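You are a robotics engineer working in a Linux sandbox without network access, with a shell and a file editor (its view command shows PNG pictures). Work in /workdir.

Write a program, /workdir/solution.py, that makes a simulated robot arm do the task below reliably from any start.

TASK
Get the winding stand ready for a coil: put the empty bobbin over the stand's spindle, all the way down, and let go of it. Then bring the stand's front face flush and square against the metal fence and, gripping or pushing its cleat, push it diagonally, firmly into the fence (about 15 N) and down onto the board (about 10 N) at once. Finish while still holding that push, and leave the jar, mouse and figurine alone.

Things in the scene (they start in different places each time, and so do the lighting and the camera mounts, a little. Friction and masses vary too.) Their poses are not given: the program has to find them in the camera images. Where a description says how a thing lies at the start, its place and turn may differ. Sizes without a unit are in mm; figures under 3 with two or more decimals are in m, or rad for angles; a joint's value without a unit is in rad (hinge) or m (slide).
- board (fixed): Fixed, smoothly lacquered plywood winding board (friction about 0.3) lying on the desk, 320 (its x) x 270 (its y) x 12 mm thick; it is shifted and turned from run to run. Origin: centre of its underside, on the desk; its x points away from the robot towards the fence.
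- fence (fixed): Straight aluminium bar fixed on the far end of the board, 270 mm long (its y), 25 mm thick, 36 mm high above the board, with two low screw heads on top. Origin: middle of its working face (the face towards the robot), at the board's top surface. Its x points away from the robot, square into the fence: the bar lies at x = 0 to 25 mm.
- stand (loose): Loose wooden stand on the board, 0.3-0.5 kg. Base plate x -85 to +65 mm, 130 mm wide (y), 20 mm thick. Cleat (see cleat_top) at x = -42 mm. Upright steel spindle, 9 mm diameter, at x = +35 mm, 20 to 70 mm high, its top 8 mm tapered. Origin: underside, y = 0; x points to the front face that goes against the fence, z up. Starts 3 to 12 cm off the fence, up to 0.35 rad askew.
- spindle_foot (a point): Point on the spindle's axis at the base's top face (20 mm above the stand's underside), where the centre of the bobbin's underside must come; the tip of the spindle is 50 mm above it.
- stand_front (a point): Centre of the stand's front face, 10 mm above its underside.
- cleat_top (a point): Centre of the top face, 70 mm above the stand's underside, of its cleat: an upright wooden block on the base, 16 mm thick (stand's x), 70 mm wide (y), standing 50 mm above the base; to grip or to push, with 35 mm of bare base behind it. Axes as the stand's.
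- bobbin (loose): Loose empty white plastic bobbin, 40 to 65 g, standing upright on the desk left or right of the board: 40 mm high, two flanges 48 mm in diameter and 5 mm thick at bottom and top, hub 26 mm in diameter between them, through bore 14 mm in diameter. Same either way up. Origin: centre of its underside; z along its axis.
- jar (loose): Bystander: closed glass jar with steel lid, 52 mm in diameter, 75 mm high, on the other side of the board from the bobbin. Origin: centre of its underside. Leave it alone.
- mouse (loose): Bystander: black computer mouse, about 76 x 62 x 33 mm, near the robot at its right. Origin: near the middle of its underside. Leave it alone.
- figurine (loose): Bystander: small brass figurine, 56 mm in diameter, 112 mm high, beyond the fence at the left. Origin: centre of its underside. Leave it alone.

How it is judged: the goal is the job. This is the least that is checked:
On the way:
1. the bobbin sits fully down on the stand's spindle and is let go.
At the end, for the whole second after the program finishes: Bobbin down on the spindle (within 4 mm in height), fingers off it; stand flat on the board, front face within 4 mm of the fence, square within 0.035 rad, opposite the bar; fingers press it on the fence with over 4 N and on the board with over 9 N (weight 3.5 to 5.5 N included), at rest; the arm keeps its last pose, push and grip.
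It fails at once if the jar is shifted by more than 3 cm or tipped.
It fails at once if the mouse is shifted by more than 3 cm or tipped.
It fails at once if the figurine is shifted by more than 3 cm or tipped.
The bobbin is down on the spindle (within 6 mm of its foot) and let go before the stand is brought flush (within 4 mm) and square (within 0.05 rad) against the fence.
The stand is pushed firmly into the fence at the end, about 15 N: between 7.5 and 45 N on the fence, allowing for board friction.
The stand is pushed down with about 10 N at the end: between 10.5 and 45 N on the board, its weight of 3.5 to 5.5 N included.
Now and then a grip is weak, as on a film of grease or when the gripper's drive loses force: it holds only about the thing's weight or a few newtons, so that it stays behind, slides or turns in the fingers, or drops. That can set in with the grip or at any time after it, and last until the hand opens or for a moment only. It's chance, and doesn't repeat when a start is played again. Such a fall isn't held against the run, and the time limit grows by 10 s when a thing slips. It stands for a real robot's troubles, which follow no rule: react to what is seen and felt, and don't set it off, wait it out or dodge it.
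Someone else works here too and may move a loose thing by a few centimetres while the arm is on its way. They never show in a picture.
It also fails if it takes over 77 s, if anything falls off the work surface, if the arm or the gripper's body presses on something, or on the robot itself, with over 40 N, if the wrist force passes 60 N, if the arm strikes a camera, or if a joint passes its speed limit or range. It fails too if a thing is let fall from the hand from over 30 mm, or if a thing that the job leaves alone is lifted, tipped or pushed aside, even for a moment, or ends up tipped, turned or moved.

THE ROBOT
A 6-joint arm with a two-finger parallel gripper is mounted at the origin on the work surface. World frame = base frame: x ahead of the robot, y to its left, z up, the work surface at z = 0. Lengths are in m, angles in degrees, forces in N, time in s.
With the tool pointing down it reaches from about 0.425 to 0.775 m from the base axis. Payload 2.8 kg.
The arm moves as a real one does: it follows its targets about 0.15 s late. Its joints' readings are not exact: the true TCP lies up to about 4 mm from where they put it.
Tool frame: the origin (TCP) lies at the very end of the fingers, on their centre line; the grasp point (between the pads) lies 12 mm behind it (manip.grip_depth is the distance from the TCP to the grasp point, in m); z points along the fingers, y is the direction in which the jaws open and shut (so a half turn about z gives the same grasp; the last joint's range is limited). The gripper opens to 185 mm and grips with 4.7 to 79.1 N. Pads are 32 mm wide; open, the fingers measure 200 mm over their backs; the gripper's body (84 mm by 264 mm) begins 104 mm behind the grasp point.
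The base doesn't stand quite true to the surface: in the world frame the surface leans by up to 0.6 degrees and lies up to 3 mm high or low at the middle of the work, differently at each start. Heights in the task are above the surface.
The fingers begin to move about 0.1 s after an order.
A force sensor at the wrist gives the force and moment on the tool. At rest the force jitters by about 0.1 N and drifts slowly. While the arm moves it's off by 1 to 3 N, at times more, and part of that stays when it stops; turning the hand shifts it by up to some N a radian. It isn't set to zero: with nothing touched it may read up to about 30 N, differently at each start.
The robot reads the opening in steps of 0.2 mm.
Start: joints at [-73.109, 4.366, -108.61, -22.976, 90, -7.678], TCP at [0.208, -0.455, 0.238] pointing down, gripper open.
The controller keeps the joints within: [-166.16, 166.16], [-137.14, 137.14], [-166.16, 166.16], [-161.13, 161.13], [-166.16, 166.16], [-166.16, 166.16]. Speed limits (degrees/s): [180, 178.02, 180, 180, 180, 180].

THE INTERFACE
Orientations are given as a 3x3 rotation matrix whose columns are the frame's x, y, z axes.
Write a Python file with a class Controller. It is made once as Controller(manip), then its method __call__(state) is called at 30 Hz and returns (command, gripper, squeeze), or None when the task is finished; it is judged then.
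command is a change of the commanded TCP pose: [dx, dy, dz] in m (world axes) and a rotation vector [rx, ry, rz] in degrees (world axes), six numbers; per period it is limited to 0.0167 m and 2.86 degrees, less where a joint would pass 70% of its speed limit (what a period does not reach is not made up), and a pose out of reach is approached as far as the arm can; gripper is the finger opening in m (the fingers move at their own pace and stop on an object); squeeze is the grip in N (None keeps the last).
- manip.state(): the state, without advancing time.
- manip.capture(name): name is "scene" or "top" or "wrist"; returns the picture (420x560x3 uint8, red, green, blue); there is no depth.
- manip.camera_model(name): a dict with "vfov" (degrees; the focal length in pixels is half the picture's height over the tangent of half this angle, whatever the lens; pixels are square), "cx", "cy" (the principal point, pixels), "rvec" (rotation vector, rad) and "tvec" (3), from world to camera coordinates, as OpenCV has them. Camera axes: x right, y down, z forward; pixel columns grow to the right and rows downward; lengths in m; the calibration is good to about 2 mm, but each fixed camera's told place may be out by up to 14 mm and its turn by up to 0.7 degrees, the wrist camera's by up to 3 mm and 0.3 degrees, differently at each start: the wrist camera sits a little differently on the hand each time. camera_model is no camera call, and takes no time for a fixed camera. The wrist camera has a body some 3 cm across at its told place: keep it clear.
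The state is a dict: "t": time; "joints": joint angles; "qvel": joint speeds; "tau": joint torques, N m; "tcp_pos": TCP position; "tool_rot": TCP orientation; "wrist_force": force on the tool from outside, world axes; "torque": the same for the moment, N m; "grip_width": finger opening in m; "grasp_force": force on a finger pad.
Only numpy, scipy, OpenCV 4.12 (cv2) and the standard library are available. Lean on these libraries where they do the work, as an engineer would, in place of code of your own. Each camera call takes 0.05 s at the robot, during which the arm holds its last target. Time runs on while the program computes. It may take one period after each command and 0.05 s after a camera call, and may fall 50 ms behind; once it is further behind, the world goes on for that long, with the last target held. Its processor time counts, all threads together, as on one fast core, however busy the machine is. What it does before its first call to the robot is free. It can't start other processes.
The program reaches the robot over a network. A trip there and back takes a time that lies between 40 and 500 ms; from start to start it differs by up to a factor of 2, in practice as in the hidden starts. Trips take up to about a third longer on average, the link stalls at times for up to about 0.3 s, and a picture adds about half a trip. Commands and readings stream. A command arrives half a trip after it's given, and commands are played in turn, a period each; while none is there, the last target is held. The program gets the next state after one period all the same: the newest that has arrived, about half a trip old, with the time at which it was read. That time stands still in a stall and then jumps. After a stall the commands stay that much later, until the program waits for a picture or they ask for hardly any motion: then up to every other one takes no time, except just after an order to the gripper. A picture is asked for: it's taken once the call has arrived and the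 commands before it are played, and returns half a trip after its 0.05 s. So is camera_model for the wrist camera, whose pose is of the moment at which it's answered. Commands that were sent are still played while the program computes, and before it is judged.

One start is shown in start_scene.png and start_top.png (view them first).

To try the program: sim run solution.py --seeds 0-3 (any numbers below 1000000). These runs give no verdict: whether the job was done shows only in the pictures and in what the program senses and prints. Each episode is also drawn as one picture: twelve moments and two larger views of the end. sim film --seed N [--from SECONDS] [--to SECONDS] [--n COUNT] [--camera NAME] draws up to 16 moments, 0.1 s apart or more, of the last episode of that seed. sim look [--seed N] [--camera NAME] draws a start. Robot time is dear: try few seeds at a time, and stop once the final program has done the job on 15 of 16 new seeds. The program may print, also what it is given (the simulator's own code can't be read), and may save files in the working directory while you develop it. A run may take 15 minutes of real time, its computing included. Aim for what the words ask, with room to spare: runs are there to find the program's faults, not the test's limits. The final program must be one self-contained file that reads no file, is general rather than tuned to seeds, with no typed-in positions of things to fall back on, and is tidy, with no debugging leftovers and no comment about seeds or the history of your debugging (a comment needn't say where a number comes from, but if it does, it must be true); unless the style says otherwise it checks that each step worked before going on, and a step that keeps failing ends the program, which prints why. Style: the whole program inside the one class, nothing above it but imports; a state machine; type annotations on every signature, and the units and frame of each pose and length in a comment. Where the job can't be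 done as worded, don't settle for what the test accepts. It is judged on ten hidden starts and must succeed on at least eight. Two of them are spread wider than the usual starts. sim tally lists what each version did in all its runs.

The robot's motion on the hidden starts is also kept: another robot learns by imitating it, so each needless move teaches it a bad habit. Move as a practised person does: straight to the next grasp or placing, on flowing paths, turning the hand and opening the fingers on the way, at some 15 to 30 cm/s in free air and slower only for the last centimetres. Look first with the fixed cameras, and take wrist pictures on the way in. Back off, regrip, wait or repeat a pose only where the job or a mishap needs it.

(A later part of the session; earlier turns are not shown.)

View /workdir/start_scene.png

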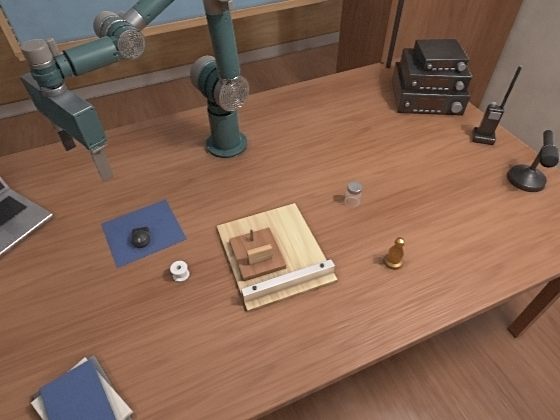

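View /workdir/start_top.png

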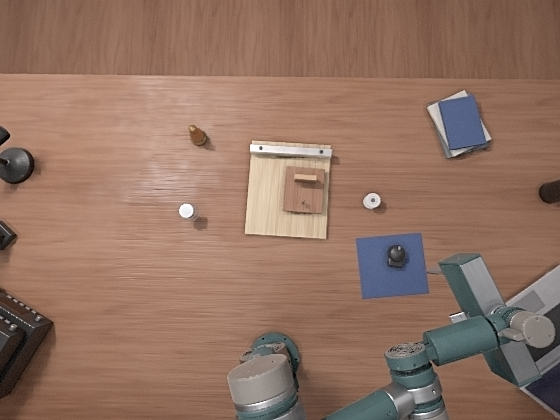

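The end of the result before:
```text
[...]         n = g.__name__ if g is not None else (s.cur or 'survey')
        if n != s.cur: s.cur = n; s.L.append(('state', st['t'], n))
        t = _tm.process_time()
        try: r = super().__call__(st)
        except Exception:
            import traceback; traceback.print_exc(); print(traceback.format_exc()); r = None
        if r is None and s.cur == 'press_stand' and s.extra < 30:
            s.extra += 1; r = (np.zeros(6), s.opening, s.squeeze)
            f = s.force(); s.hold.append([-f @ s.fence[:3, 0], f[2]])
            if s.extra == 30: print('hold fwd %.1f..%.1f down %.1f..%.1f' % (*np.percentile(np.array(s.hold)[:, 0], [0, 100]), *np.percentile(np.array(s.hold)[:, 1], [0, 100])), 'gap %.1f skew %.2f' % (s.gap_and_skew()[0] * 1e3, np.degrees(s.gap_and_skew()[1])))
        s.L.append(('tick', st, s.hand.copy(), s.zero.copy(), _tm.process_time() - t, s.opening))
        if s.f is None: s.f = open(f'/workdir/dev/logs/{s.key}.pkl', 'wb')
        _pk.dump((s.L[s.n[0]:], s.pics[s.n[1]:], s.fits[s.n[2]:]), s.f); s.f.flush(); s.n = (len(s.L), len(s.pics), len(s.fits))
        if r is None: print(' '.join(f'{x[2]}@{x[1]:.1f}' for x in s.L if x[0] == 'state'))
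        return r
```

```bash
cd /workdir && python3 dev/trace.py 49089517 24 32.2 3; python3 dev/trace.py 49089517 44 60 9; sed -n 695,700p solution.py; sed -n 898,940p solution.py
```

View /workdir/z1.png

```text
24.02 [428.9  53.0  58.2] err [-0.4  0.5 -3.9] yaw 3.2 F [ 0.0 -0.1 -0.1] T [-121.2   41.7   -6.0] w 47.1 g 9.0 
24.12 [429.0  53.0  57.2] err [-0.5  0.5 -4.0] yaw 3.2 F [-0.1 -0.2  0.1] T [-121.0   42.9   -7.5] w 47.1 g 9.0 
24.22 [428.8  53.1  55.8] err [-0.4  0.5 -3.8] yaw 3.2 F [0.0 0.0 0.1] T [-121.3   42.4   -6.0] w 47.1 g 9.0 
24.32 [428.7  53.1  54.4] err [-0.3  0.5 -3.7] yaw 3.2 F [-0.3 -0.3  0.3] T [-120.4   42.5   -6.9] w 47.1 g 9.0 
24.42 [428.7  53.1  53.1] err [-0.2  0.5 -3.6] yaw 3.2 F [ 0.1 -0.3  0.0] T [-118.5   42.2   -6.2] w 47.1 g 9.0 
24.52 [429.7  53.0  52.8] err [-1.3  0.6  0.1] yaw 3.2 F [-2.7  0.2 12.5] T [-122.6  110.1   -8.5] w 47.1 g 9.0 
24.62 [430.1  53.0  52.8] err [-1.7  0.6  0.1] yaw 3.2 F [-2.1  0.0 12.5] T [-134.3   92.1   -8.2] w 46.9 g 20.0 
24.72 [428.7  53.1  52.1] err [-0.3  0.5  1.5] yaw 3.2 F [ 0.1 -0.4  1.1] T [-118.8   43.4   -6.5] w 57.2 g 0.0 
('state', 24.75, 'reach_cleat')
24.82 [428.0  53.1  52.1] err [0.4 0.5 8.5] yaw 3.2 F [0.1 0.2 0.9] T [-119.5   40.7   -5.4] w 63.2 g 0.0 
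24.92 [426.5  53.1  52.8] err [ 2.0  0.5 21.8] yaw 3.2 F [ 0.4  0.4 -0.2] T [-120.0   37.6   -5.9] w 63.9 g 0.0 
25.02 [424.1  53.0  57.5] err [ 4.3 -0.1 35.0] yaw 3.2 F [-0.0 -0.1 -1.2] T [-118.5   43.9   -6.0] w 64.1 g 0.0 
25.12 [424.2  53.0  69.6] err [  4.8 -10.1  33.1] yaw 3.2 F [-0.3  0.1 -0.5] T [-119.7   41.4   -3.5] w 64.1 g 0.0 
25.22 [426.2  51.5  86.5] err [  4.1 -29.3  20.4] yaw 3.2 F [-0.4  1.9  0.1] T [-109.0   40.2   -5.4] w 64.1 g 0.0 
25.32 [428.2  42.9  99.5] err [  3.5 -44.4   7.1] yaw 3.3 F [1.1 0.6 2.4] T [-105.4   41.6   -5.3] w 64.1 g 0.0 
25.42 [429.4  25.3 105.5] err [  3.2 -43.1  -1.1] yaw 3.3 F [ 0.3 -0.2  0.5] T [-115.5   43.1   -6.2] w 53.8 g 0.0 
25.52 [430.3   4.1 106.4] err [  2.7 -28.7  -6.8] yaw 3.3 F [-1.8 -1.3  1.6] T [-127.0   42.8   -6.2] w 41.9 g 0.0 
25.62 [430.3 -12.8 105.2] err [  2.7 -11.8  -6.2] yaw 3.3 F [ 0.2 -1.2  0.8] T [-131.1   49.1   -6.0] w 40.2 g 0.0 
25.72 [432.1 -22.0 102.7] err [ 0.9 -2.6 -3.6] yaw 3.3 F [ 0.4 -0.8  0.1] T [-130.0   40.3   -5.9] w 40.0 g 0.0 
25.82 [432.8 -24.5 100.6] err [ 0.2 -0.1 -2.0] yaw 3.3 F [-0.2 -0.5 -0.5] T [-123.6   41.3   -5.2] w 40.0 g 0.0 cpu 38
('state', 25.9667, 'grasp_cleat')
26.03 [433.6 -24.9 100.4] err [-0.3  0.4 -5.8] yaw 3.4 F [-0.2 -0.1 -0.1] T [-120.5   42.4   -6.3] w 40.0 g 0.0 
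26.13 [434.5 -25.0 100.3] err [ -1.1   0.6 -13.7] yaw 3.4 F [ 0.9 -0.5  0.8] T [-119.1   41.9   -7.3] w 40.0 g 0.0 
26.23 [435.2 -25.1  97.3] err [ -1.8   0.8 -20.6] yaw 3.4 F [-0.0 -0.0  1.2] T [-118.2   42.0   -8.4] w 40.0 g 0.0 
26.33 [435.0 -25.0  89.7] err [ -1.5   0.7 -23.1] yaw 3.4 F [-0.9  0.3  0.9] T [-119.5   41.2   -6.1] w 40.0 g 0.0 
26.43 [434.6 -25.0  80.0] err [ -1.1   0.6 -23.4] yaw 3.4 F [ 0.5  0.3 -1.1] T [-119.7   42.4   -6.4] w 40.0 g 0.0 
26.53 [434.4 -24.9  69.9] err [ -0.9   0.6 -22.4] yaw 3.4 F [ 0.7 -0.5  0.9] T [-118.4   42.8   -7.3] w 40.0 g 0.0 
26.63 [434.3 -24.9  59.8] err [ -0.8   0.6 -17.4] yaw 3.4 F [ 1.0 -0.1  1.2] T [-120.1   40.9   -6.1] w 40.0 g 0.0 
26.73 [433.7 -24.8  50.3] err [-0.2  0.4 -8.3] yaw 3.4 F [ 0.5  0.3 -0.1] T [-120.3   41.8   -6.3] w 40.0 g 0.0 
26.83 [433.0 -24.6  44.0] err [ 0.5  0.3 -2.0] yaw 3.4 F [ 0.5 -1.0 -0.3] T [-120.0   41.2   -4.2] w 40.0 g 0.0 
26.93 [433.3 -24.7  42.7] err [ 0.2  0.3 -0.7] yaw 3.4 F [ 0.1 -0.7  0.0] T [-119.6   41.5   -6.1] w 29.7 g 0.0 
27.03 [434.0 -24.7  43.2] err [-0.5  0.4 -1.2] yaw 3.4 F [ 0.8 -2.3 -1.0] T [-183.1   39.3   -9.9] w 15.8 g 49.9 
27.13 [433.9 -24.7  43.2] err [-0.4  0.4 -1.2] yaw 3.4 F [ 0.9 -0.2 -2.1] T [-145.0   31.4   -3.6] w 15.8 g 49.9 
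('state', 27.2, 'turn_stand')
27.23 [433.9 -24.7  43.2] err [-0.7  0.2  2.7] yaw 2.9 F [-0.1 -0.0 -0.2] T [-146.7   34.1   -3.1] w 15.8 g 49.9 
27.33 [433.9 -24.7  43.2] err [-3.1 -0.6  7.4] yaw -1.2 F [ 0.1 -0.1 -0.6] T [-147.4   31.3   -4.1] w 15.8 g 49.9 
27.43 [431.8 -24.4  44.0] err [-4.3 -1.9  7.0] yaw -8.5 F [-1.6  0.4 -2.7] T [-133.5   52.8   -1.6] w 15.8 g 49.9 
27.53 [431.5 -25.3  49.0] err [-4.4 -1.3  2.0] yaw -16.3 F [-1.1  0.5 -1.1] T [-135.0   36.3    3.2] w 15.8 g 49.9 
27.63 [429.4 -26.2  51.2] err [-1.7  0.0 -0.2] yaw -24.0 F [-1.7  0.6 -2.1] T [-135.3   50.6   12.8] w 15.8 g 49.9 
27.73 [427.9 -26.5  51.1] err [ 1.2  1.2 -0.1] yaw -31.7 F [-1.5  0.2 -1.4] T [-133.4   54.5   23.6] w 15.8 g 49.9 
27.83 [427.5 -26.4  50.8] err [3.5 2.6 0.2] yaw -39.3 F [-1.5 -0.6 -1.1] T [-131.6   51.3   34.9] w 15.8 g 49.9 
27.93 [426.8 -26.3  50.3] err [6.6 4.3 0.7] yaw -46.9 F [-0.9 -0.2  0.5] T [-129.5   54.6   47.3] w 15.8 g 49.9 
28.03 [427.4 -25.6  50.3] err [9.1 5.8 0.7] yaw -54.4 F [-1.1  0.6 -0.8] T [-128.7   61.8   57.5] w 15.8 g 49.9 
28.13 [430.3 -24.3  51.2] err [ 9.9  6.9 -0.2] yaw -61.8 F [ 0.9  0.7 -0.5] T [-125.0   58.6   67.7] w 15.8 g 49.9 
28.23 [433.3 -22.3  51.3] err [11.3  7.5 -0.3] yaw -69.0 F [ 0.5 -0.1 -0.5] T [-122.5   63.2   75.0] w 15.8 g 49.9 
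28.33 [436.8 -20.0  51.2] err [13.0  7.8 -0.2] yaw -76.1 F [ 0.3 -0.2  1.1] T [-117.6   64.3   80.4] w 15.8 g 49.9 
28.43 [441.0 -17.5  51.2] err [14.8  7.9 -0.2] yaw -83.1 F [0.1 0.9 1.1] T [-115.8   65.5   87.7] w 15.8 g 49.9 
28.53 [446.0 -14.9  51.2] err [16.7  7.8 -0.2] yaw -89.9 F [-1.4  0.4 -0.3] T [-111.6   66.3   90.8] w 15.8 g 49.9 
28.63 [451.8 -12.4  51.1] err [18.4  7.4 -0.1] yaw -96.1 F [-0.4  0.8 -1.5] T [-106.4   68.0   92.1] w 15.8 g 49.9 
28.73 [458.5  -9.9  51.1] err [16.8  6.1 -0.1] yaw -99.7 F [-0.2  1.7 -0.4] T [-104.9   64.8   93.6] w 15.8 g 49.9 
28.83 [465.7  -7.9  51.1] err [10.4  4.3 -0.1] yaw -100.3 F [1.1 1.3 0.1] T [-101.7   60.2   93.3] w 15.8 g 49.9 
('state', 28.8667, 'line_up_stand')
28.93 [471.2  -6.6  51.2] err [ 4.9  3.0 -0.3] yaw -100.3 F [ 0.4  0.6 -0.3] T [-99.2  54.1  91.0] w 15.8 g 49.9 
29.03 [473.2  -6.1  51.2] err [ 2.9  2.4 -0.2] yaw -100.3 F [0.2 0.8 0.6] T [-101.1   62.3   92.1] w 15.8 g 49.9 
29.13 [474.4  -5.5  51.4] err [ 2.5  1.7 -0.5] yaw -100.2 F [0.5 0.5 0.4] T [-99.1  58.9  91.5] w 15.9 g 23.2 cpu 34
('state', 29.2833, 'dock_stand')
29.35 [475.9  -4.4  52.0] err [ 3.4  0.2 -1.4] yaw -100.1 F [-0.2 -0.3  1.1] T [-115.0   66.7   88.1] w 15.9 g 20.9 
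29.45 [477.0  -4.3  52.0] err [ 4.4 -0.3 -1.4] yaw -100.1 F [-2.2  0.0  3.9] T [-99.5  96.1  90.8] w 15.9 g 20.9 
29.55 [479.2  -4.4  51.8] err [ 3.6 -0.4 -1.2] yaw -100.1 F [-1.6  0.5  3.7] T [-96.2  93.0  90.5] w 15.9 g 20.9 
29.65 [481.3  -4.7  51.6] err [ 2.6 -0.3 -1.0] yaw -100.1 F [-1.2  0.4  3.3] T [-93.7  92.0  91.3] w 15.9 g 20.9 
29.75 [482.8  -5.0  51.5] err [ 1.9 -0.2 -0.9] yaw -100.1 F [-1.0  0.1  3.5] T [-93.9  91.2  91.5] w 15.9 g 20.9 
29.85 [483.9  -5.3  51.5] err [ 1.4 -0.0 -0.8] yaw -100.1 F [-1.1  0.6  3.9] T [-90.4  90.7  91.9] w 15.9 g 20.9 
29.95 [484.7  -5.4  51.5] err [ 1.0  0.1 -0.8] yaw -100.1 F [-1.0  0.2  3.6] T [-92.7  89.5  91.7] w 15.9 g 20.9 
30.05 [485.3  -5.5  51.5] err [ 0.7  0.1 -0.8] yaw -100.1 F [-1.1  0.5  3.6] T [-92.5  90.9  91.8] w 15.9 g 20.9 
30.15 [485.8  -5.6  51.5] err [ 0.5  0.2 -0.8] yaw -100.1 F [-1.3  0.6  3.6] T [-92.3  89.5  92.3] w 15.9 g 20.9 
30.25 [486.1  -5.7  51.5] err [ 0.4  0.2 -0.8] yaw -100.1 F [-1.3  0.6  3.4] T [-93.2  89.5  92.1] w 15.9 g 20.9 
30.35 [486.4  -5.7  51.5] err [ 0.3  0.2 -0.8] yaw -100.1 F [-1.3  0.4  3.4] T [-93.1  89.9  92.4] w 15.9 g 20.9 
30.45 [486.6  -5.7  51.5] err [ 0.3  0.2 -0.8] yaw -100.1 F [-1.4  0.5  3.5] T [-93.5  89.8  92.5] w 15.9 g 20.9 
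30.55 [486.8  -5.8  51.5] err [ 0.3  0.2 -0.8] yaw -100.1 F [-1.4  0.4  3.2] T [-94.0  89.0  91.5] w 15.9 g 20.9 
30.65 [487.0  -5.8  51.5] err [ 0.3  0.2 -0.8] yaw -100.1 F [-1.5  0.4  3.4] T [-94.2  88.7  91.6] w 15.9 g 20.9 
30.75 [487.2  -5.8  51.5] err [ 0.3  0.2 -0.8] yaw -100.1 F [-1.5  0.5  3.5] T [-93.8  87.0  91.7] w 15.9 g 20.9 
30.85 [487.4  -5.9  51.5] err [ 0.3  0.1 -0.8] yaw -100.1 F [-1.3  0.8  3.1] T [-94.5  86.2  91.7] w 15.9 g 20.9 
30.95 [487.7  -5.9  51.5] err [ 0.4  0.1 -0.8] yaw -100.1 F [-1.4  0.6  3.2] T [-94.2  85.7  92.6] w 15.9 g 20.9 
31.05 [487.9  -5.9  51.5] err [ 0.4  0.1 -0.8] yaw -100.1 F [-1.5  0.6  3.2] T [-94.8  84.9  91.5] w 15.9 g 20.9 
31.15 [488.1  -6.0  51.5] err [ 0.4  0.1 -0.8] yaw -100.1 F [-1.2  0.8  3.2] T [-95.0  84.9  92.6] w 15.9 g 20.9 
31.25 [488.3  -6.0  51.5] err [ 0.4  0.1 -0.8] yaw -100.1 F [-1.1  0.7  3.1] T [-94.3  84.4  91.7] w 15.9 g 20.9 
31.35 [488.5  -6.0  51.5] err [ 0.4  0.1 -0.8] yaw -100.1 F [-1.2  0.6  3.1] T [-94.1  83.8  92.4] w 15.9 g 20.9 
31.45 [488.7  -6.1  51.5] err [ 0.4  0.1 -0.8] yaw -100.1 F [-1.3  0.6  3.0] T [-94.2  82.9  92.2] w 15.9 g 20.9 
31.55 [489.0  -6.1  51.5] err [ 0.4  0.1 -0.8] yaw -100.1 F [-1.3  0.6  2.9] T [-94.0  81.4  91.4] w 15.9 g 20.9 
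31.65 [489.2  -6.1  51.5] err [ 0.4  0.1 -0.8] yaw -100.1 F [-1.1  0.3  3.0] T [-95.0  81.5  91.8] w 15.9 g 20.9 
31.75 [489.4  -6.2  51.5] err [ 0.4  0.1 -0.8] yaw -100.1 F [-1.1  0.4  2.8] T [-94.5  81.7  91.2] w 15.9 g 20.9 
31.85 [489.6  -6.2  51.5] err [ 0.4  0.1 -0.8] yaw -100.1 F [-1.2  0.5  2.7] T [-94.4  80.8  91.7] w 15.9 g 20.9 
31.95 [489.8  -6.2  51.5] err [ 0.4  0.1 -0.7] yaw -100.1 F [-2.6  0.6  3.8] T [-87.0 113.8  89.7] w 15.9 g 20.9 
32.05 [489.8  -6.2  51.3] err [ 0.6  0.0 -0.6] yaw -100.1 F [-3.2  0.7  4.1] T [-84.0 128.1  85.4] w 15.9 g 20.9 
('state', 32.1167, 'press_stand')
32.15 [489.8  -6.2  51.2] err [ 0.6  0.0 -0.5] yaw -100.1 F [-4.1  1.1  3.7] T [-77.9 150.6  78.5] w 15.9 g 20.9 
('state', 44.15, 'regrip_cleat')
44.25 [490.5  -6.3  44.3] err [ 1.3 -0.2  0.7] yaw -100.1 F [-13.0   2.6   3.9] T [-42.9 352.6  58.1] w 16.1 g 20.9 
44.42 [492.2  -6.6  45.4] err [-1.8  0.4 -1.0] yaw -100.2 F [-0.5 -0.2 -1.0] T [-99.2  46.9  93.7] w 35.2 g 0.0 cpu 38
('state', 44.575, 'grasp_cleat')
44.67 [492.5  -7.0  46.1] err [-2.1  1.2 -4.1] yaw -100.5 F [-0.7  0.5 -1.6] T [-100.7   50.0   94.4] w 40.0 g 0.0 
44.98 [490.4  -6.7  42.7] err [ 0.0  0.9 -0.7] yaw -100.5 F [-0.7  0.2 -1.0] T [-100.8   50.2   92.5] w 24.1 g 0.0 
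('state', 45.2083, 'turn_stand')
45.27 [490.2  -6.6  42.6] err [-1.6  1.2  5.7] yaw -100.5 F [-0.1  0.2  0.0] T [-53.5 130.3  89.8] w 15.8 g 50.0 
('state', 45.575, 'line_up_stand')
45.58 [480.8  -5.2  49.5] err [-7.5  2.2  1.5] yaw -100.3 F [ 4.1 -1.6 -4.9] T [-98.8  57.6  91.6] w 15.8 g 50.0 
45.71 [472.8  -4.0  50.3] err [1.4 0.9 0.0] yaw -100.2 F [-1.4 -0.2  0.3] T [-96.9  76.5  92.0] w 15.8 g 50.0 cpu 31
('state', 45.8583, 'dock_stand')
45.99 [473.5  -4.1  51.5] err [ 4.8  0.2 -3.7] yaw -99.8 F [-0.3  0.2 -0.4] T [-99.4  64.7  91.8] w 15.8 g 50.0 
46.29 [479.3  -5.0  47.8] err [ 5.1  0.0 -2.3] yaw -99.8 F [-0.4  0.2  0.9] T [-99.7  61.4  91.6] w 15.8 g 50.0 
46.59 [486.2  -5.9  46.8] err [ 0.7  0.4 -2.3] yaw -99.8 F [-0.6  0.4  0.5] T [-100.1   61.2   90.5] w 15.8 g 50.0 
46.89 [487.7  -5.9  45.3] err [ 0.3  0.3 -1.7] yaw -99.8 F [-0.6  0.5  0.4] T [-100.2   63.7   92.5] w 15.8 g 50.0 
47.19 [487.9  -6.0  44.0] err [ 0.4  0.3 -1.3] yaw -99.8 F [-0.6  0.4 -0.1] T [-100.7   62.6   92.0] w 15.8 g 50.0 
47.49 [488.1  -6.0  43.0] err [ 0.6  0.2 -0.8] yaw -99.8 F [-1.1  0.4  2.8] T [-99.2  55.4  93.5] w 15.8 g 50.0 
47.79 [488.9  -6.1  42.9] err [ 0.5  0.3 -0.7] yaw -99.8 F [-1.0  0.2  2.4] T [-98.0  57.8  91.7] w 15.8 g 50.0 
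48.09 [489.7  -6.3  43.0] err [ 0.3  0.3 -0.8] yaw -99.8 F [-1.1  1.0  0.9] T [-90.6  78.6  88.9] w 15.8 g 50.0 
('state', 48.1583, 'press_stand')
48.39 [489.8  -6.2  42.8] err [ 0.4  0.2 -0.7] yaw -99.8 F [-8.9  4.1  5.2] T [-15.1 242.8  69.6] w 15.8 g 50.0 
48.69 [489.8  -6.2  42.8] err [ 0.5  0.1 -0.6] yaw -99.8 F [-12.0   5.4   7.2] T [ 17.2 310.7  61.7] w 15.8 g 50.0 
48.99 [489.8  -6.2  42.7] err [ 0.5  0.1 -0.9] yaw -99.8 F [-14.0   6.1   8.7] T [ 30.1 340.2  58.5] w 15.8 g 50.0 
49.29 [489.8  -6.1  42.6] err [ 0.4  0.1 -1.1] yaw -99.8 F [-16.2   7.0  11.9] T [ 47.5 377.2  54.3] w 15.8 g 50.0 
49.36 [489.8  -6.1  42.6] err [ 0.4  0.1 -1.0] yaw -99.8 F [-17.4   7.4  13.6] T [ 56.2 403.9  52.2] w 15.8 g 50.1 cpu 32
49.74 [489.8  -6.1  42.6] err [ 0.4  0.1 -1.0] yaw -99.8 F [-17.9   7.5  14.9] T [ 59.5 416.3  51.5] w 15.8 g 50.1 
50.04 [489.8  -6.1  42.6] err [ 0.4  0.1 -1.0] yaw -99.8 F [-18.0   7.5  14.9] T [ 59.4 415.7  52.0] w 15.8 g 50.1 
50.34 [489.8  -6.1  42.6] err [ 0.4  0.1 -1.0] yaw -99.8 F [-17.8   7.4  14.9] T [ 59.7 415.4  52.1] w 15.8 g 50.1 
50.64 [489.8  -6.1  42.6] err [ 0.4  0.1 -1.0] yaw -99.8 F [-18.1   7.4  14.8] T [ 60.4 416.3  51.8] w 15.8 g 50.1 
50.94 [489.8  -6.1  42.6] err [ 0.4  0.1 -1.0] yaw -99.8 F [-17.9   7.5  14.9] T [ 59.6 416.3  51.7] w 15.8 g 50.1 
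    # ------------------------------------------------------------------ fitting models to pictures

    def outline(self, matrix: np.ndarray, parts: list[np.ndarray]) -> tuple[np.ndarray, np.ndarray]:
        """Points (m, parts' frame) on the joint silhouette of convex parts, and their outward pixel normals."""
        pixels = [self.project(matrix, part).astype(np.float32) for part in parts]
        hulls = [cv2.convexHull(p, returnPoints=False).ravel() for p in pixels]
        places = self.apply(grid, np.c_[centres, np.zeros(len(centres))])[1:][stats[1:, cv2.CC_STAT_AREA] > 120]
        for place in [*places[np.argsort(np.linalg.norm(places - near, axis=1))][:4], near]:
            floor = np.r_[place[:2], self.floor_under(place)]
            bobbin = self.find_upright(view, self.frame(floor), (0.06, 0.06))
            if bobbin is None:
                bobbin = self.find_lying(view, floor)
            if bobbin is not None:
                self.bobbin = bobbin
                return True
        return False

    def bobbin_seated(self, view: View) -> bool:
        """Whether a wrist picture shows the bobbin down on the spindle."""
        foot = self.stand @ self.frame(self.SPINDLE_FOOT)
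        bobbin, share = self.fit(view, foot, self.bobbin_model(view),
                                 (0.003, 0.003, 0.01, *[self.FIXED] * 3), (12, 5, 2))
        offset = self.apply(np.linalg.inv(foot), bobbin[:3, 3])
        return share > 0.5 and np.linalg.norm(offset[:2]) < 0.006 and offset[2] < 0.008
```

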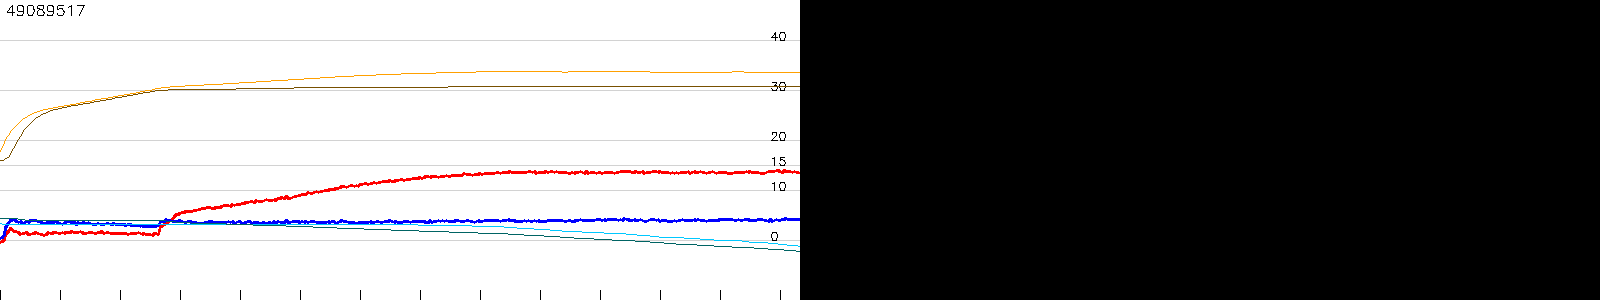

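```bash
cd /workdir && PYTHONPATH=dev python3 - <<'E'
from ed import *
rep('''        steady_push, checked = np.zeros(2), False
        while not (checked and self.now["t"] > steady_since + 0.5):
            if self.cleat_slid():
''','''        steady_push, checked, height = np.zeros(2), False, self.now["tcp_pos"][2]
        while not (checked and self.now["t"] > steady_since + 0.5):
            weak = self.now["grasp_force"] < 0.6 * self.squeeze
            if self.cleat_slid() or height - self.now["tcp_pos"][2] > (0.001 if weak else 0.005):
''')
rep('''            if self.now["t"] > since + 0.1 and (self.now["grasp_force"] > squeeze / 2 > 0 == opening
                                                or self.now["t"] > since + 0.7):
                break
''','''            holding = opening == 0 and self.now["grasp_force"] > squeeze / 2
            if self.now["t"] > since + (0.1 if holding else 0.7):
                break
''')
rep('''    def __init__(self, manip: Any) -> None:
        self.manip = manip
''','''    def __init__(self, manip: Any) -> None:
        """Set up the models of the things and the state machine."""
        self.manip = manip
''')
rep('''    def __call__(self, state: dict) -> Optional[Command]:
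''','''    def __call__(self, state: dict) -> Optional[Command]:
        """The command for this period, or None at the end."""
''')
rep('''        def dropped() -> bool:
''','''        def dropped() -> bool:
''')
save()
E
awk 'length>120' solution.py; python3 -m pyflakes solution.py 2>&1 | head; sim tally | tail -30; sim run solution.py --seeds 100-103
```

```text
versions 1-1: 1 runs
version 2, dev/grab.py: 30 runs, on seeds 0-29; peak wrist force 0 N, highest fall 0 mm, largest shift of a thing to be left alone 0 mm
version 3, dev/dbg.py: 2 runs, on seeds 0,26; peak wrist force 2 N, highest fall 0 mm, largest shift of a thing to be left alone 0 mm
version 4, dev/dbg.py: 2 runs, on seeds 0,26; peak wrist force 60 N, highest fall 0 mm, largest shift of a thing to be left alone 0 mm
version 5, dev/dbg.py: 2 runs, on seeds 0,26; peak wrist force 44 N, highest fall 0 mm, largest shift of a thing to be left alone 0 mm
version 6, dev/dbg.py: 6 runs, on seeds 1-6; peak wrist force 66 N, highest fall 0 mm, largest shift of a thing to be left alone 0 mm
version 7, dev/dbg.py: 10 runs, on seeds 7-16; peak wrist force 40 N, highest fall 0 mm, largest shift of a thing to be left alone 0 mm
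version 8, dev/dbg.py: 14 runs, on seeds 9,17-29; peak wrist force 44 N, highest fall 0 mm, largest shift of a thing to be left alone 0 mm
version 9, dev/dbg.py: 4 runs, on seeds 17-18,22,24; peak wrist force 35 N, highest fall 0 mm, largest shift of a thing to be left alone 0 mm
version 10, dev/dbg.py: 4 runs, on seeds 17-18,22,24; peak wrist force 28 N, highest fall 0 mm, largest shift of a thing to be left alone 0 mm
version 11, dev/dbg.py: 1 runs, on seeds 3; peak wrist force 2 N, highest fall 0 mm, largest shift of a thing to be left alone 0 mm
version 12, dev/dbg.py: 2 runs, on seeds 12,19; peak wrist force 22 N, highest fall 2 mm, largest shift of a thing to be left alone 0 mm
version 13, dev/dbg.py: 1 runs, on seeds 5; peak wrist force 20 N, highest fall 1 mm, largest shift of a thing to be left alone 0 mm
The program as it stands hasn't run.
seed 100: ran (23.13 s, 0.23 s of it while the program computed)
  peaks (forces smoothed over 0.04 s; joint_speed as a share of its limit): {'wrist_N': 19.56, 'joint_speed': 0.44}
seed 101: ran (19.54 s, 0.21 s of it while the program computed)
  peaks (forces smoothed over 0.04 s; joint_speed as a share of its limit): {'wrist_N': 18.74, 'joint_speed': 0.4}
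seed 102: ran (25.73 s, 0.22 s of it while the program computed)
  peaks (forces smoothed over 0.04 s; joint_speed as a share of its limit): {'wrist_N': 22.38, 'joint_speed': 0.44}; upsets: ['bobbin was moved 26 mm at 3.0 s']
seed 103: ran (21.2 s, 0.22 s of it while the program computed)
  peaks (forces smoothed over 0.04 s; joint_speed as a share of its limit): {'wrist_N': 19.68, 'joint_speed': 0.44}; upsets: ['bobbin was moved 18 mm at 1.5 s']
seed 100 drawn, picture: /workdir/pics/film_83_100.png
seed 101 drawn, picture: /workdir/pics/film_83_101.png
seed 102 drawn, picture: /workdir/pics/film_83_102.png
seed 103 drawn, picture: /workdir/pics/film_83_103.png
4 run
```

View /workdir/pics/film_83_100.png

View /workdir/pics/film_83_102.png

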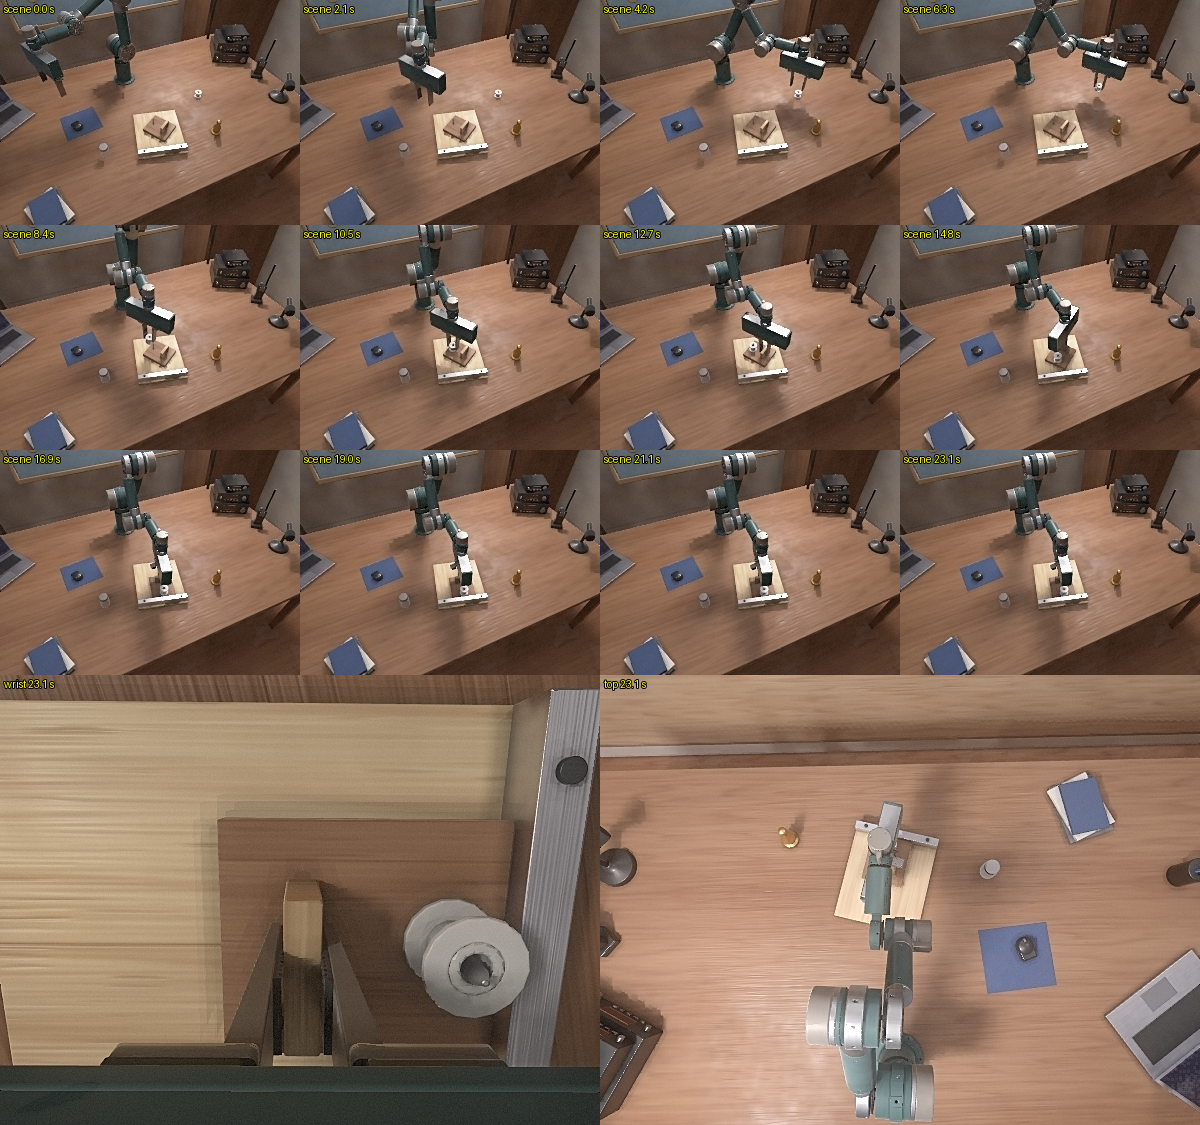

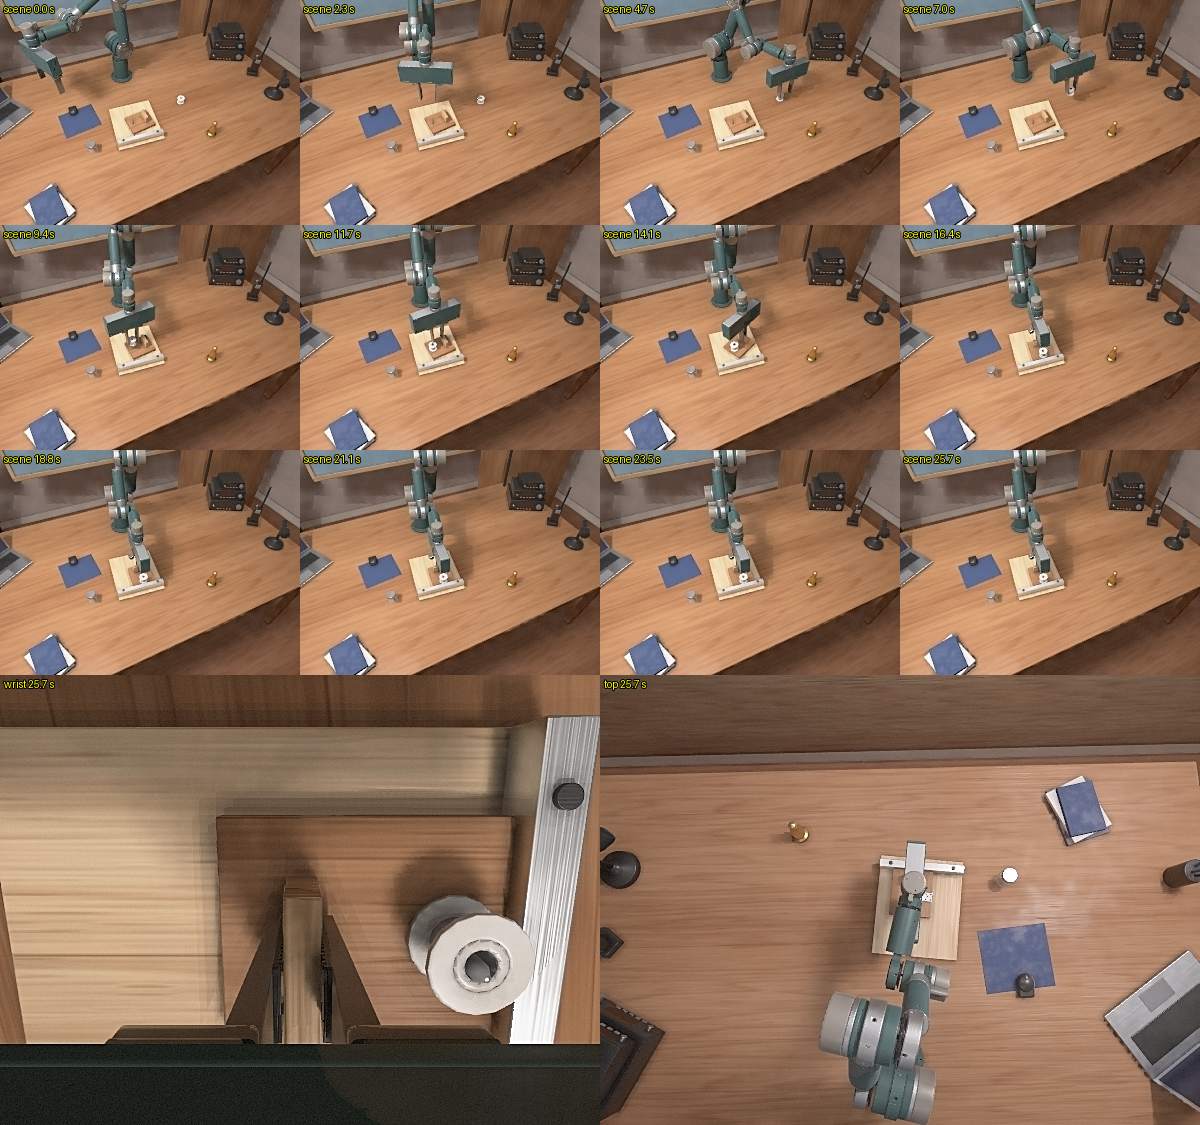

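```bash
cd /workdir && sim run solution.py --seeds 104-109
```

```text
seed 104: ran (20.1 s, 0.17 s of it while the program computed)
  peaks (forces smoothed over 0.04 s; joint_speed as a share of its limit): {'wrist_N': 19.45, 'joint_speed': 0.43}
seed 105: ran (21.67 s, 0.22 s of it while the program computed)
  peaks (forces smoothed over 0.04 s; joint_speed as a share of its limit): {'wrist_N': 22.06, 'joint_speed': 0.44}; upsets: ['bobbin was moved 29 mm at 1.8 s']
seed 106: ran (22.74 s, 0.16 s of it while the program computed)
  peaks (forces smoothed over 0.04 s; joint_speed as a share of its limit): {'wrist_N': 23.89, 'joint_speed': 0.44}
seed 107: ran (20.92 s, 0.21 s of it while the program computed)
  peaks (forces smoothed over 0.04 s; joint_speed as a share of its limit): {'wrist_N': 18.96, 'joint_speed': 0.37}
seed 108: ran (17.72 s, 0.15 s of it while the program computed)
  peaks (forces smoothed over 0.04 s; joint_speed as a share of its limit): {'wrist_N': 19.53, 'joint_speed': 0.44}; upsets: ['bobbin was moved 27 mm at 1.0 s']
seed 109: ran (18.52 s, 0.23 s of it while the program computed)
  peaks (forces smoothed over 0.04 s; joint_speed as a share of its limit): {'wrist_N': 19.49, 'joint_speed': 0.43}
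seed 104 drawn, picture: /workdir/pics/film_89_104.png
seed 105 drawn, picture: /workdir/pics/film_89_105.png
seed 106 drawn, picture: /workdir/pics/film_89_106.png
seed 107 drawn, picture: /workdir/pics/film_89_107.png
seed 108 drawn, picture: /workdir/pics/film_89_108.png
seed 109 drawn, picture: /workdir/pics/film_89_109.png
6 run
```

```bash
cd /workdir && sim run solution.py --seeds 110-115; python3 - <<'E'
import cv2,glob,numpy as np
T=[]
for s in range(100,116):
    f=sorted(glob.glob(f'pics/film_*_{s}.png'))[-1]
    im=cv2.imread(f)[675:1125,0:600]
    im=cv2.resize(im,(440,330),interpolation=cv2.INTER_AREA); cv2.putText(im,str(s),(5,40),0,0.8,(0,0,255),2); T.append(im)
cv2.imwrite('dev/ends.png',np.vstack([np.hstack(T[i:i+4]) for i in range(0,16,4)]))
E
```

```text
seed 110: ran (19.79 s, 0.17 s of it while the program computed)
  peaks (forces smoothed over 0.04 s; joint_speed as a share of its limit): {'wrist_N': 17.88, 'joint_speed': 0.39}
seed 111: ran (23.21 s, 0.17 s of it while the program computed)
  peaks (forces smoothed over 0.04 s; joint_speed as a share of its limit): {'wrist_N': 24.63, 'joint_speed': 0.3}
seed 112: ran (19.42 s, 0.17 s of it while the program computed)
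  peaks (forces smoothed over 0.04 s; joint_speed as a share of its limit): {'wrist_N': 21.15, 'joint_speed': 0.43}
seed 113: ran (21.22 s, 0.27 s of it while the program computed)
  peaks (forces smoothed over 0.04 s; joint_speed as a share of its limit): {'wrist_N': 19.53, 'joint_speed': 0.44}
seed 114: ran (19.77 s, 0.15 s of it while the program computed)
  peaks (forces smoothed over 0.04 s; joint_speed as a share of its limit): {'wrist_N': 18.17, 'joint_speed': 0.44}
seed 115: ran (20.92 s, 0.15 s of it while the program computed)
  peaks (forces smoothed over 0.04 s; joint_speed as a share of its limit): {'wrist_N': 18.43, 'joint_speed': 0.44}
seed 110 drawn, picture: /workdir/pics/film_95_110.png
seed 111 drawn, picture: /workdir/pics/film_95_111.png
seed 112 drawn, picture: /workdir/pics/film_95_112.png
seed 113 drawn, picture: /workdir/pics/film_95_113.png
seed 114 drawn, picture: /workdir/pics/film_95_114.png
seed 115 drawn, picture: /workdir/pics/film_95_115.png
6 run
```

View /workdir/dev/ends.png

```bash
cd /workdir && sim tally | tail -4; grep -n -i "seed\|debug\|open(" solution.py; python3 - <<'E'
import ast
t=ast.parse(open('/workdir/solution.py').read())
print([type(n).__name__ for n in t.body])
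for n in ast.walk(t):
    if isinstance(n,ast.FunctionDef):
        if n.returns is None or any(a.annotation is None and a.arg!='self' for a in n.args.args): print('unannotated',n.name)
E
```

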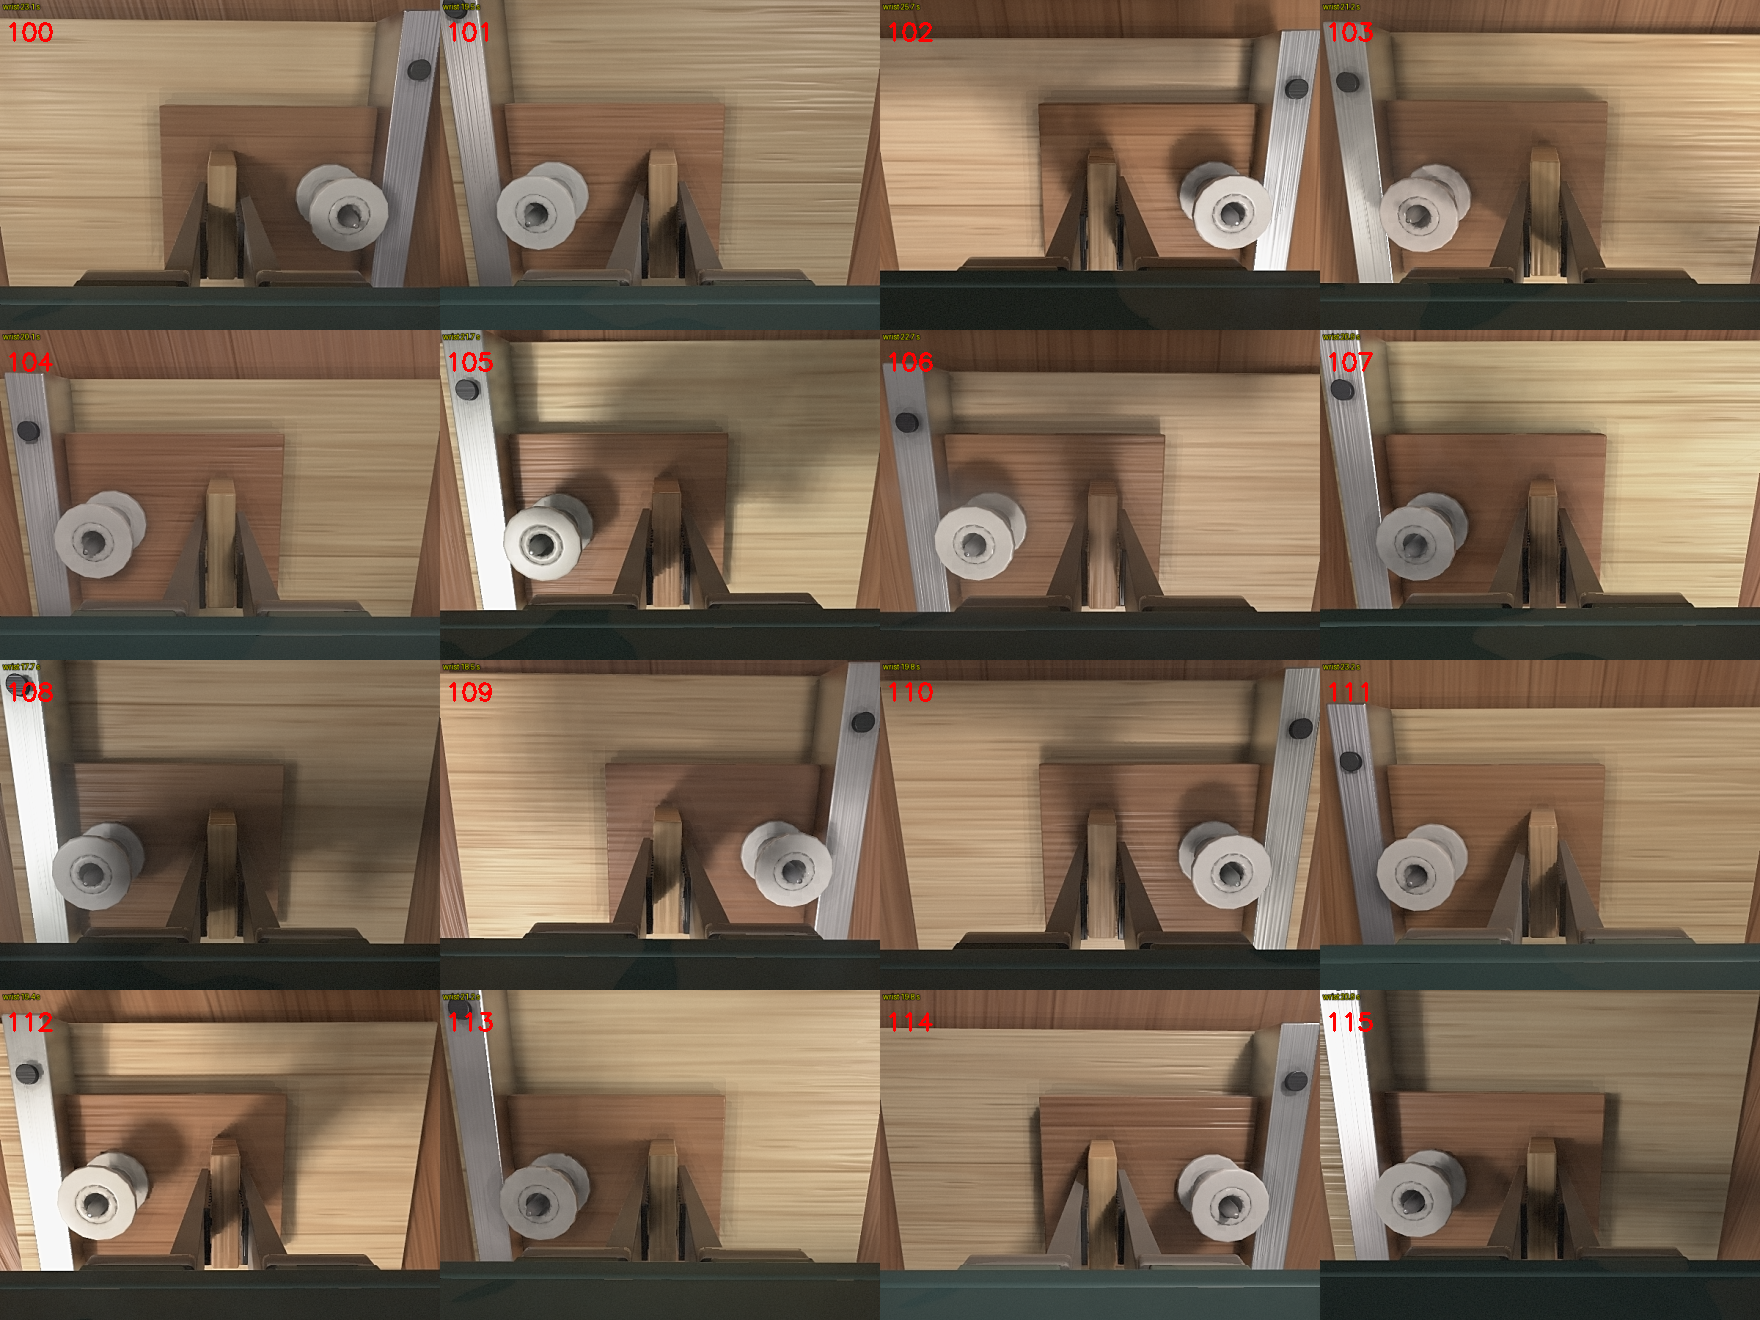

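```text
version 11, dev/dbg.py: 1 runs, on seeds 3; peak wrist force 2 N, highest fall 0 mm, largest shift of a thing to be left alone 0 mm
version 12, dev/dbg.py: 2 runs, on seeds 12,19; peak wrist force 22 N, highest fall 2 mm, largest shift of a thing to be left alone 0 mm
version 13, dev/dbg.py: 1 runs, on seeds 5; peak wrist force 20 N, highest fall 1 mm, largest shift of a thing to be left alone 0 mm
version 14, solution.py as it stands: 16 runs, on seeds 100-115; peak wrist force 25 N, highest fall 0 mm, largest shift of a thing to be left alone 0 mm
['Import', 'ImportFrom', 'ImportFrom', 'Import', 'Import', 'ImportFrom', 'ImportFrom', 'ImportFrom', 'ImportFrom', 'ClassDef']
```

```bash
cd /workdir && ls -lt dev/logs | head -6; ls -lt dev/*.py | head; python3 - <<'E'
import glob,os,pickle
for f in sorted(glob.glob('dev/logs/*.pkl'),key=os.path.getmtime)[-5:]:
    h=open(f,'rb'); L=[]
    while True:
        try: L+=pickle.load(h)[0]
        except EOFError: break
    print(f,' '.join(f'{x[2]}@{x[1]:.1f}' for x in L if x[0]=='state'), 'end',[x for x in L if x[0]=='tick'][-1][1]['t'])
E
ls -t pics/film_*_3.png | head -2
```

```text
total 153964
-rw-r--r-- 1 agent agent 7945276 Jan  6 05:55 48248987.pkl
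-rw-r--r-- 1 agent agent 8062276 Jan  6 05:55 50830876.pkl
-rw-r--r-- 1 agent agent 9934278 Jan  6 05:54 49089517.pkl
-rw-r--r-- 1 agent agent 1008733 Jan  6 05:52 47406160.pkl
-rw-r--r-- 1 agent agent 4864353 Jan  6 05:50 48357388.pkl
-rw-r--r-- 1 agent agent 57322 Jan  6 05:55 dev/dbg.py
-rw-r--r-- 1 agent agent   597 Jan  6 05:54 dev/inj_d.py
-rw-r--r-- 1 agent agent   605 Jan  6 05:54 dev/inj_a.py
-rw-r--r-- 1 agent agent  1133 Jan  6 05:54 dev/t10.py
-rw-r--r-- 1 agent agent  1363 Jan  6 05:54 dev/t1.py
-rw-r--r-- 1 agent agent   561 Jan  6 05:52 dev/inj_tilt.py
-rw-r--r-- 1 agent agent   518 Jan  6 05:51 dev/t9.py
-rw-r--r-- 1 agent agent  1218 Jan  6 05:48 dev/press.py
-rw-r--r-- 1 agent agent  1578 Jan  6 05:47 dev/t3.py
-rw-r--r-- 1 agent agent   839 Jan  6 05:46 dev/t8.py
dev/logs/48357388.pkl survey@0.0 reach_bobbin@0.3 grasp_bobbin@2.6 carry_bobbin@4.1 thread_bobbin@6.5 reach_cleat@8.9 grasp_cleat@10.1 turn_stand@11.3 line_up_stand@12.9 dock_stand@13.3 press_stand@16.8 end 21.7917
dev/logs/47406160.pkl survey@0.0 reach_bobbin@0.3 end 10.8333
dev/logs/49089517.pkl survey@0.0 reach_bobbin@0.3 grasp_bobbin@2.7 carry_bobbin@3.9 recover_bobbin@8.5 reach_bobbin@9.0 grasp_bobbin@10.0 right_bobbin@11.2 recover_bobbin@14.6 reach_bobbin@16.5 grasp_bobbin@18.2 carry_bobbin@19.4 thread_bobbin@22.4 reach_cleat@24.8 grasp_cleat@26.0 turn_stand@27.2 line_up_stand@28.9 dock_stand@29.3 press_stand@32.1 regrip_cleat@44.1 grasp_cleat@44.6 turn_stand@45.2 line_up_stand@45.6 dock_stand@45.9 press_stand@48.2 end 51.1417
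dev/logs/50830876.pkl survey@0.0 reach_bobbin@0.3 grasp_bobbin@4.3 carry_bobbin@5.6 recover_bobbin@10.1 reach_bobbin@10.7 grasp_bobbin@11.7 right_bobbin@12.9 recover_bobbin@16.3 reach_bobbin@18.3 grasp_bobbin@19.7 carry_bobbin@20.9 thread_bobbin@23.3 reach_cleat@25.8 grasp_cleat@27.1 turn_stand@28.3 line_up_stand@29.5 dock_stand@29.9 press_stand@32.5 end 34.5417
dev/logs/48248987.pkl survey@0.0 reach_bobbin@0.3 grasp_bobbin@3.2 carry_bobbin@4.5 thread_bobbin@6.7 carry_bobbin@8.1 thread_bobbin@9.2 reach_cleat@10.9 grasp_cleat@12.1 turn_stand@13.3 regrip_cleat@14.6 grasp_cleat@15.1 turn_stand@16.1 line_up_stand@17.9 dock_stand@18.3 press_stand@23.0 regrip_cleat@23.2 grasp_cleat@23.7 turn_stand@24.4 line_up_stand@24.7 dock_stand@25.1 press_stand@28.6 end 30.7667
pics/film_76_3.png
pics/film_43_3.png
```

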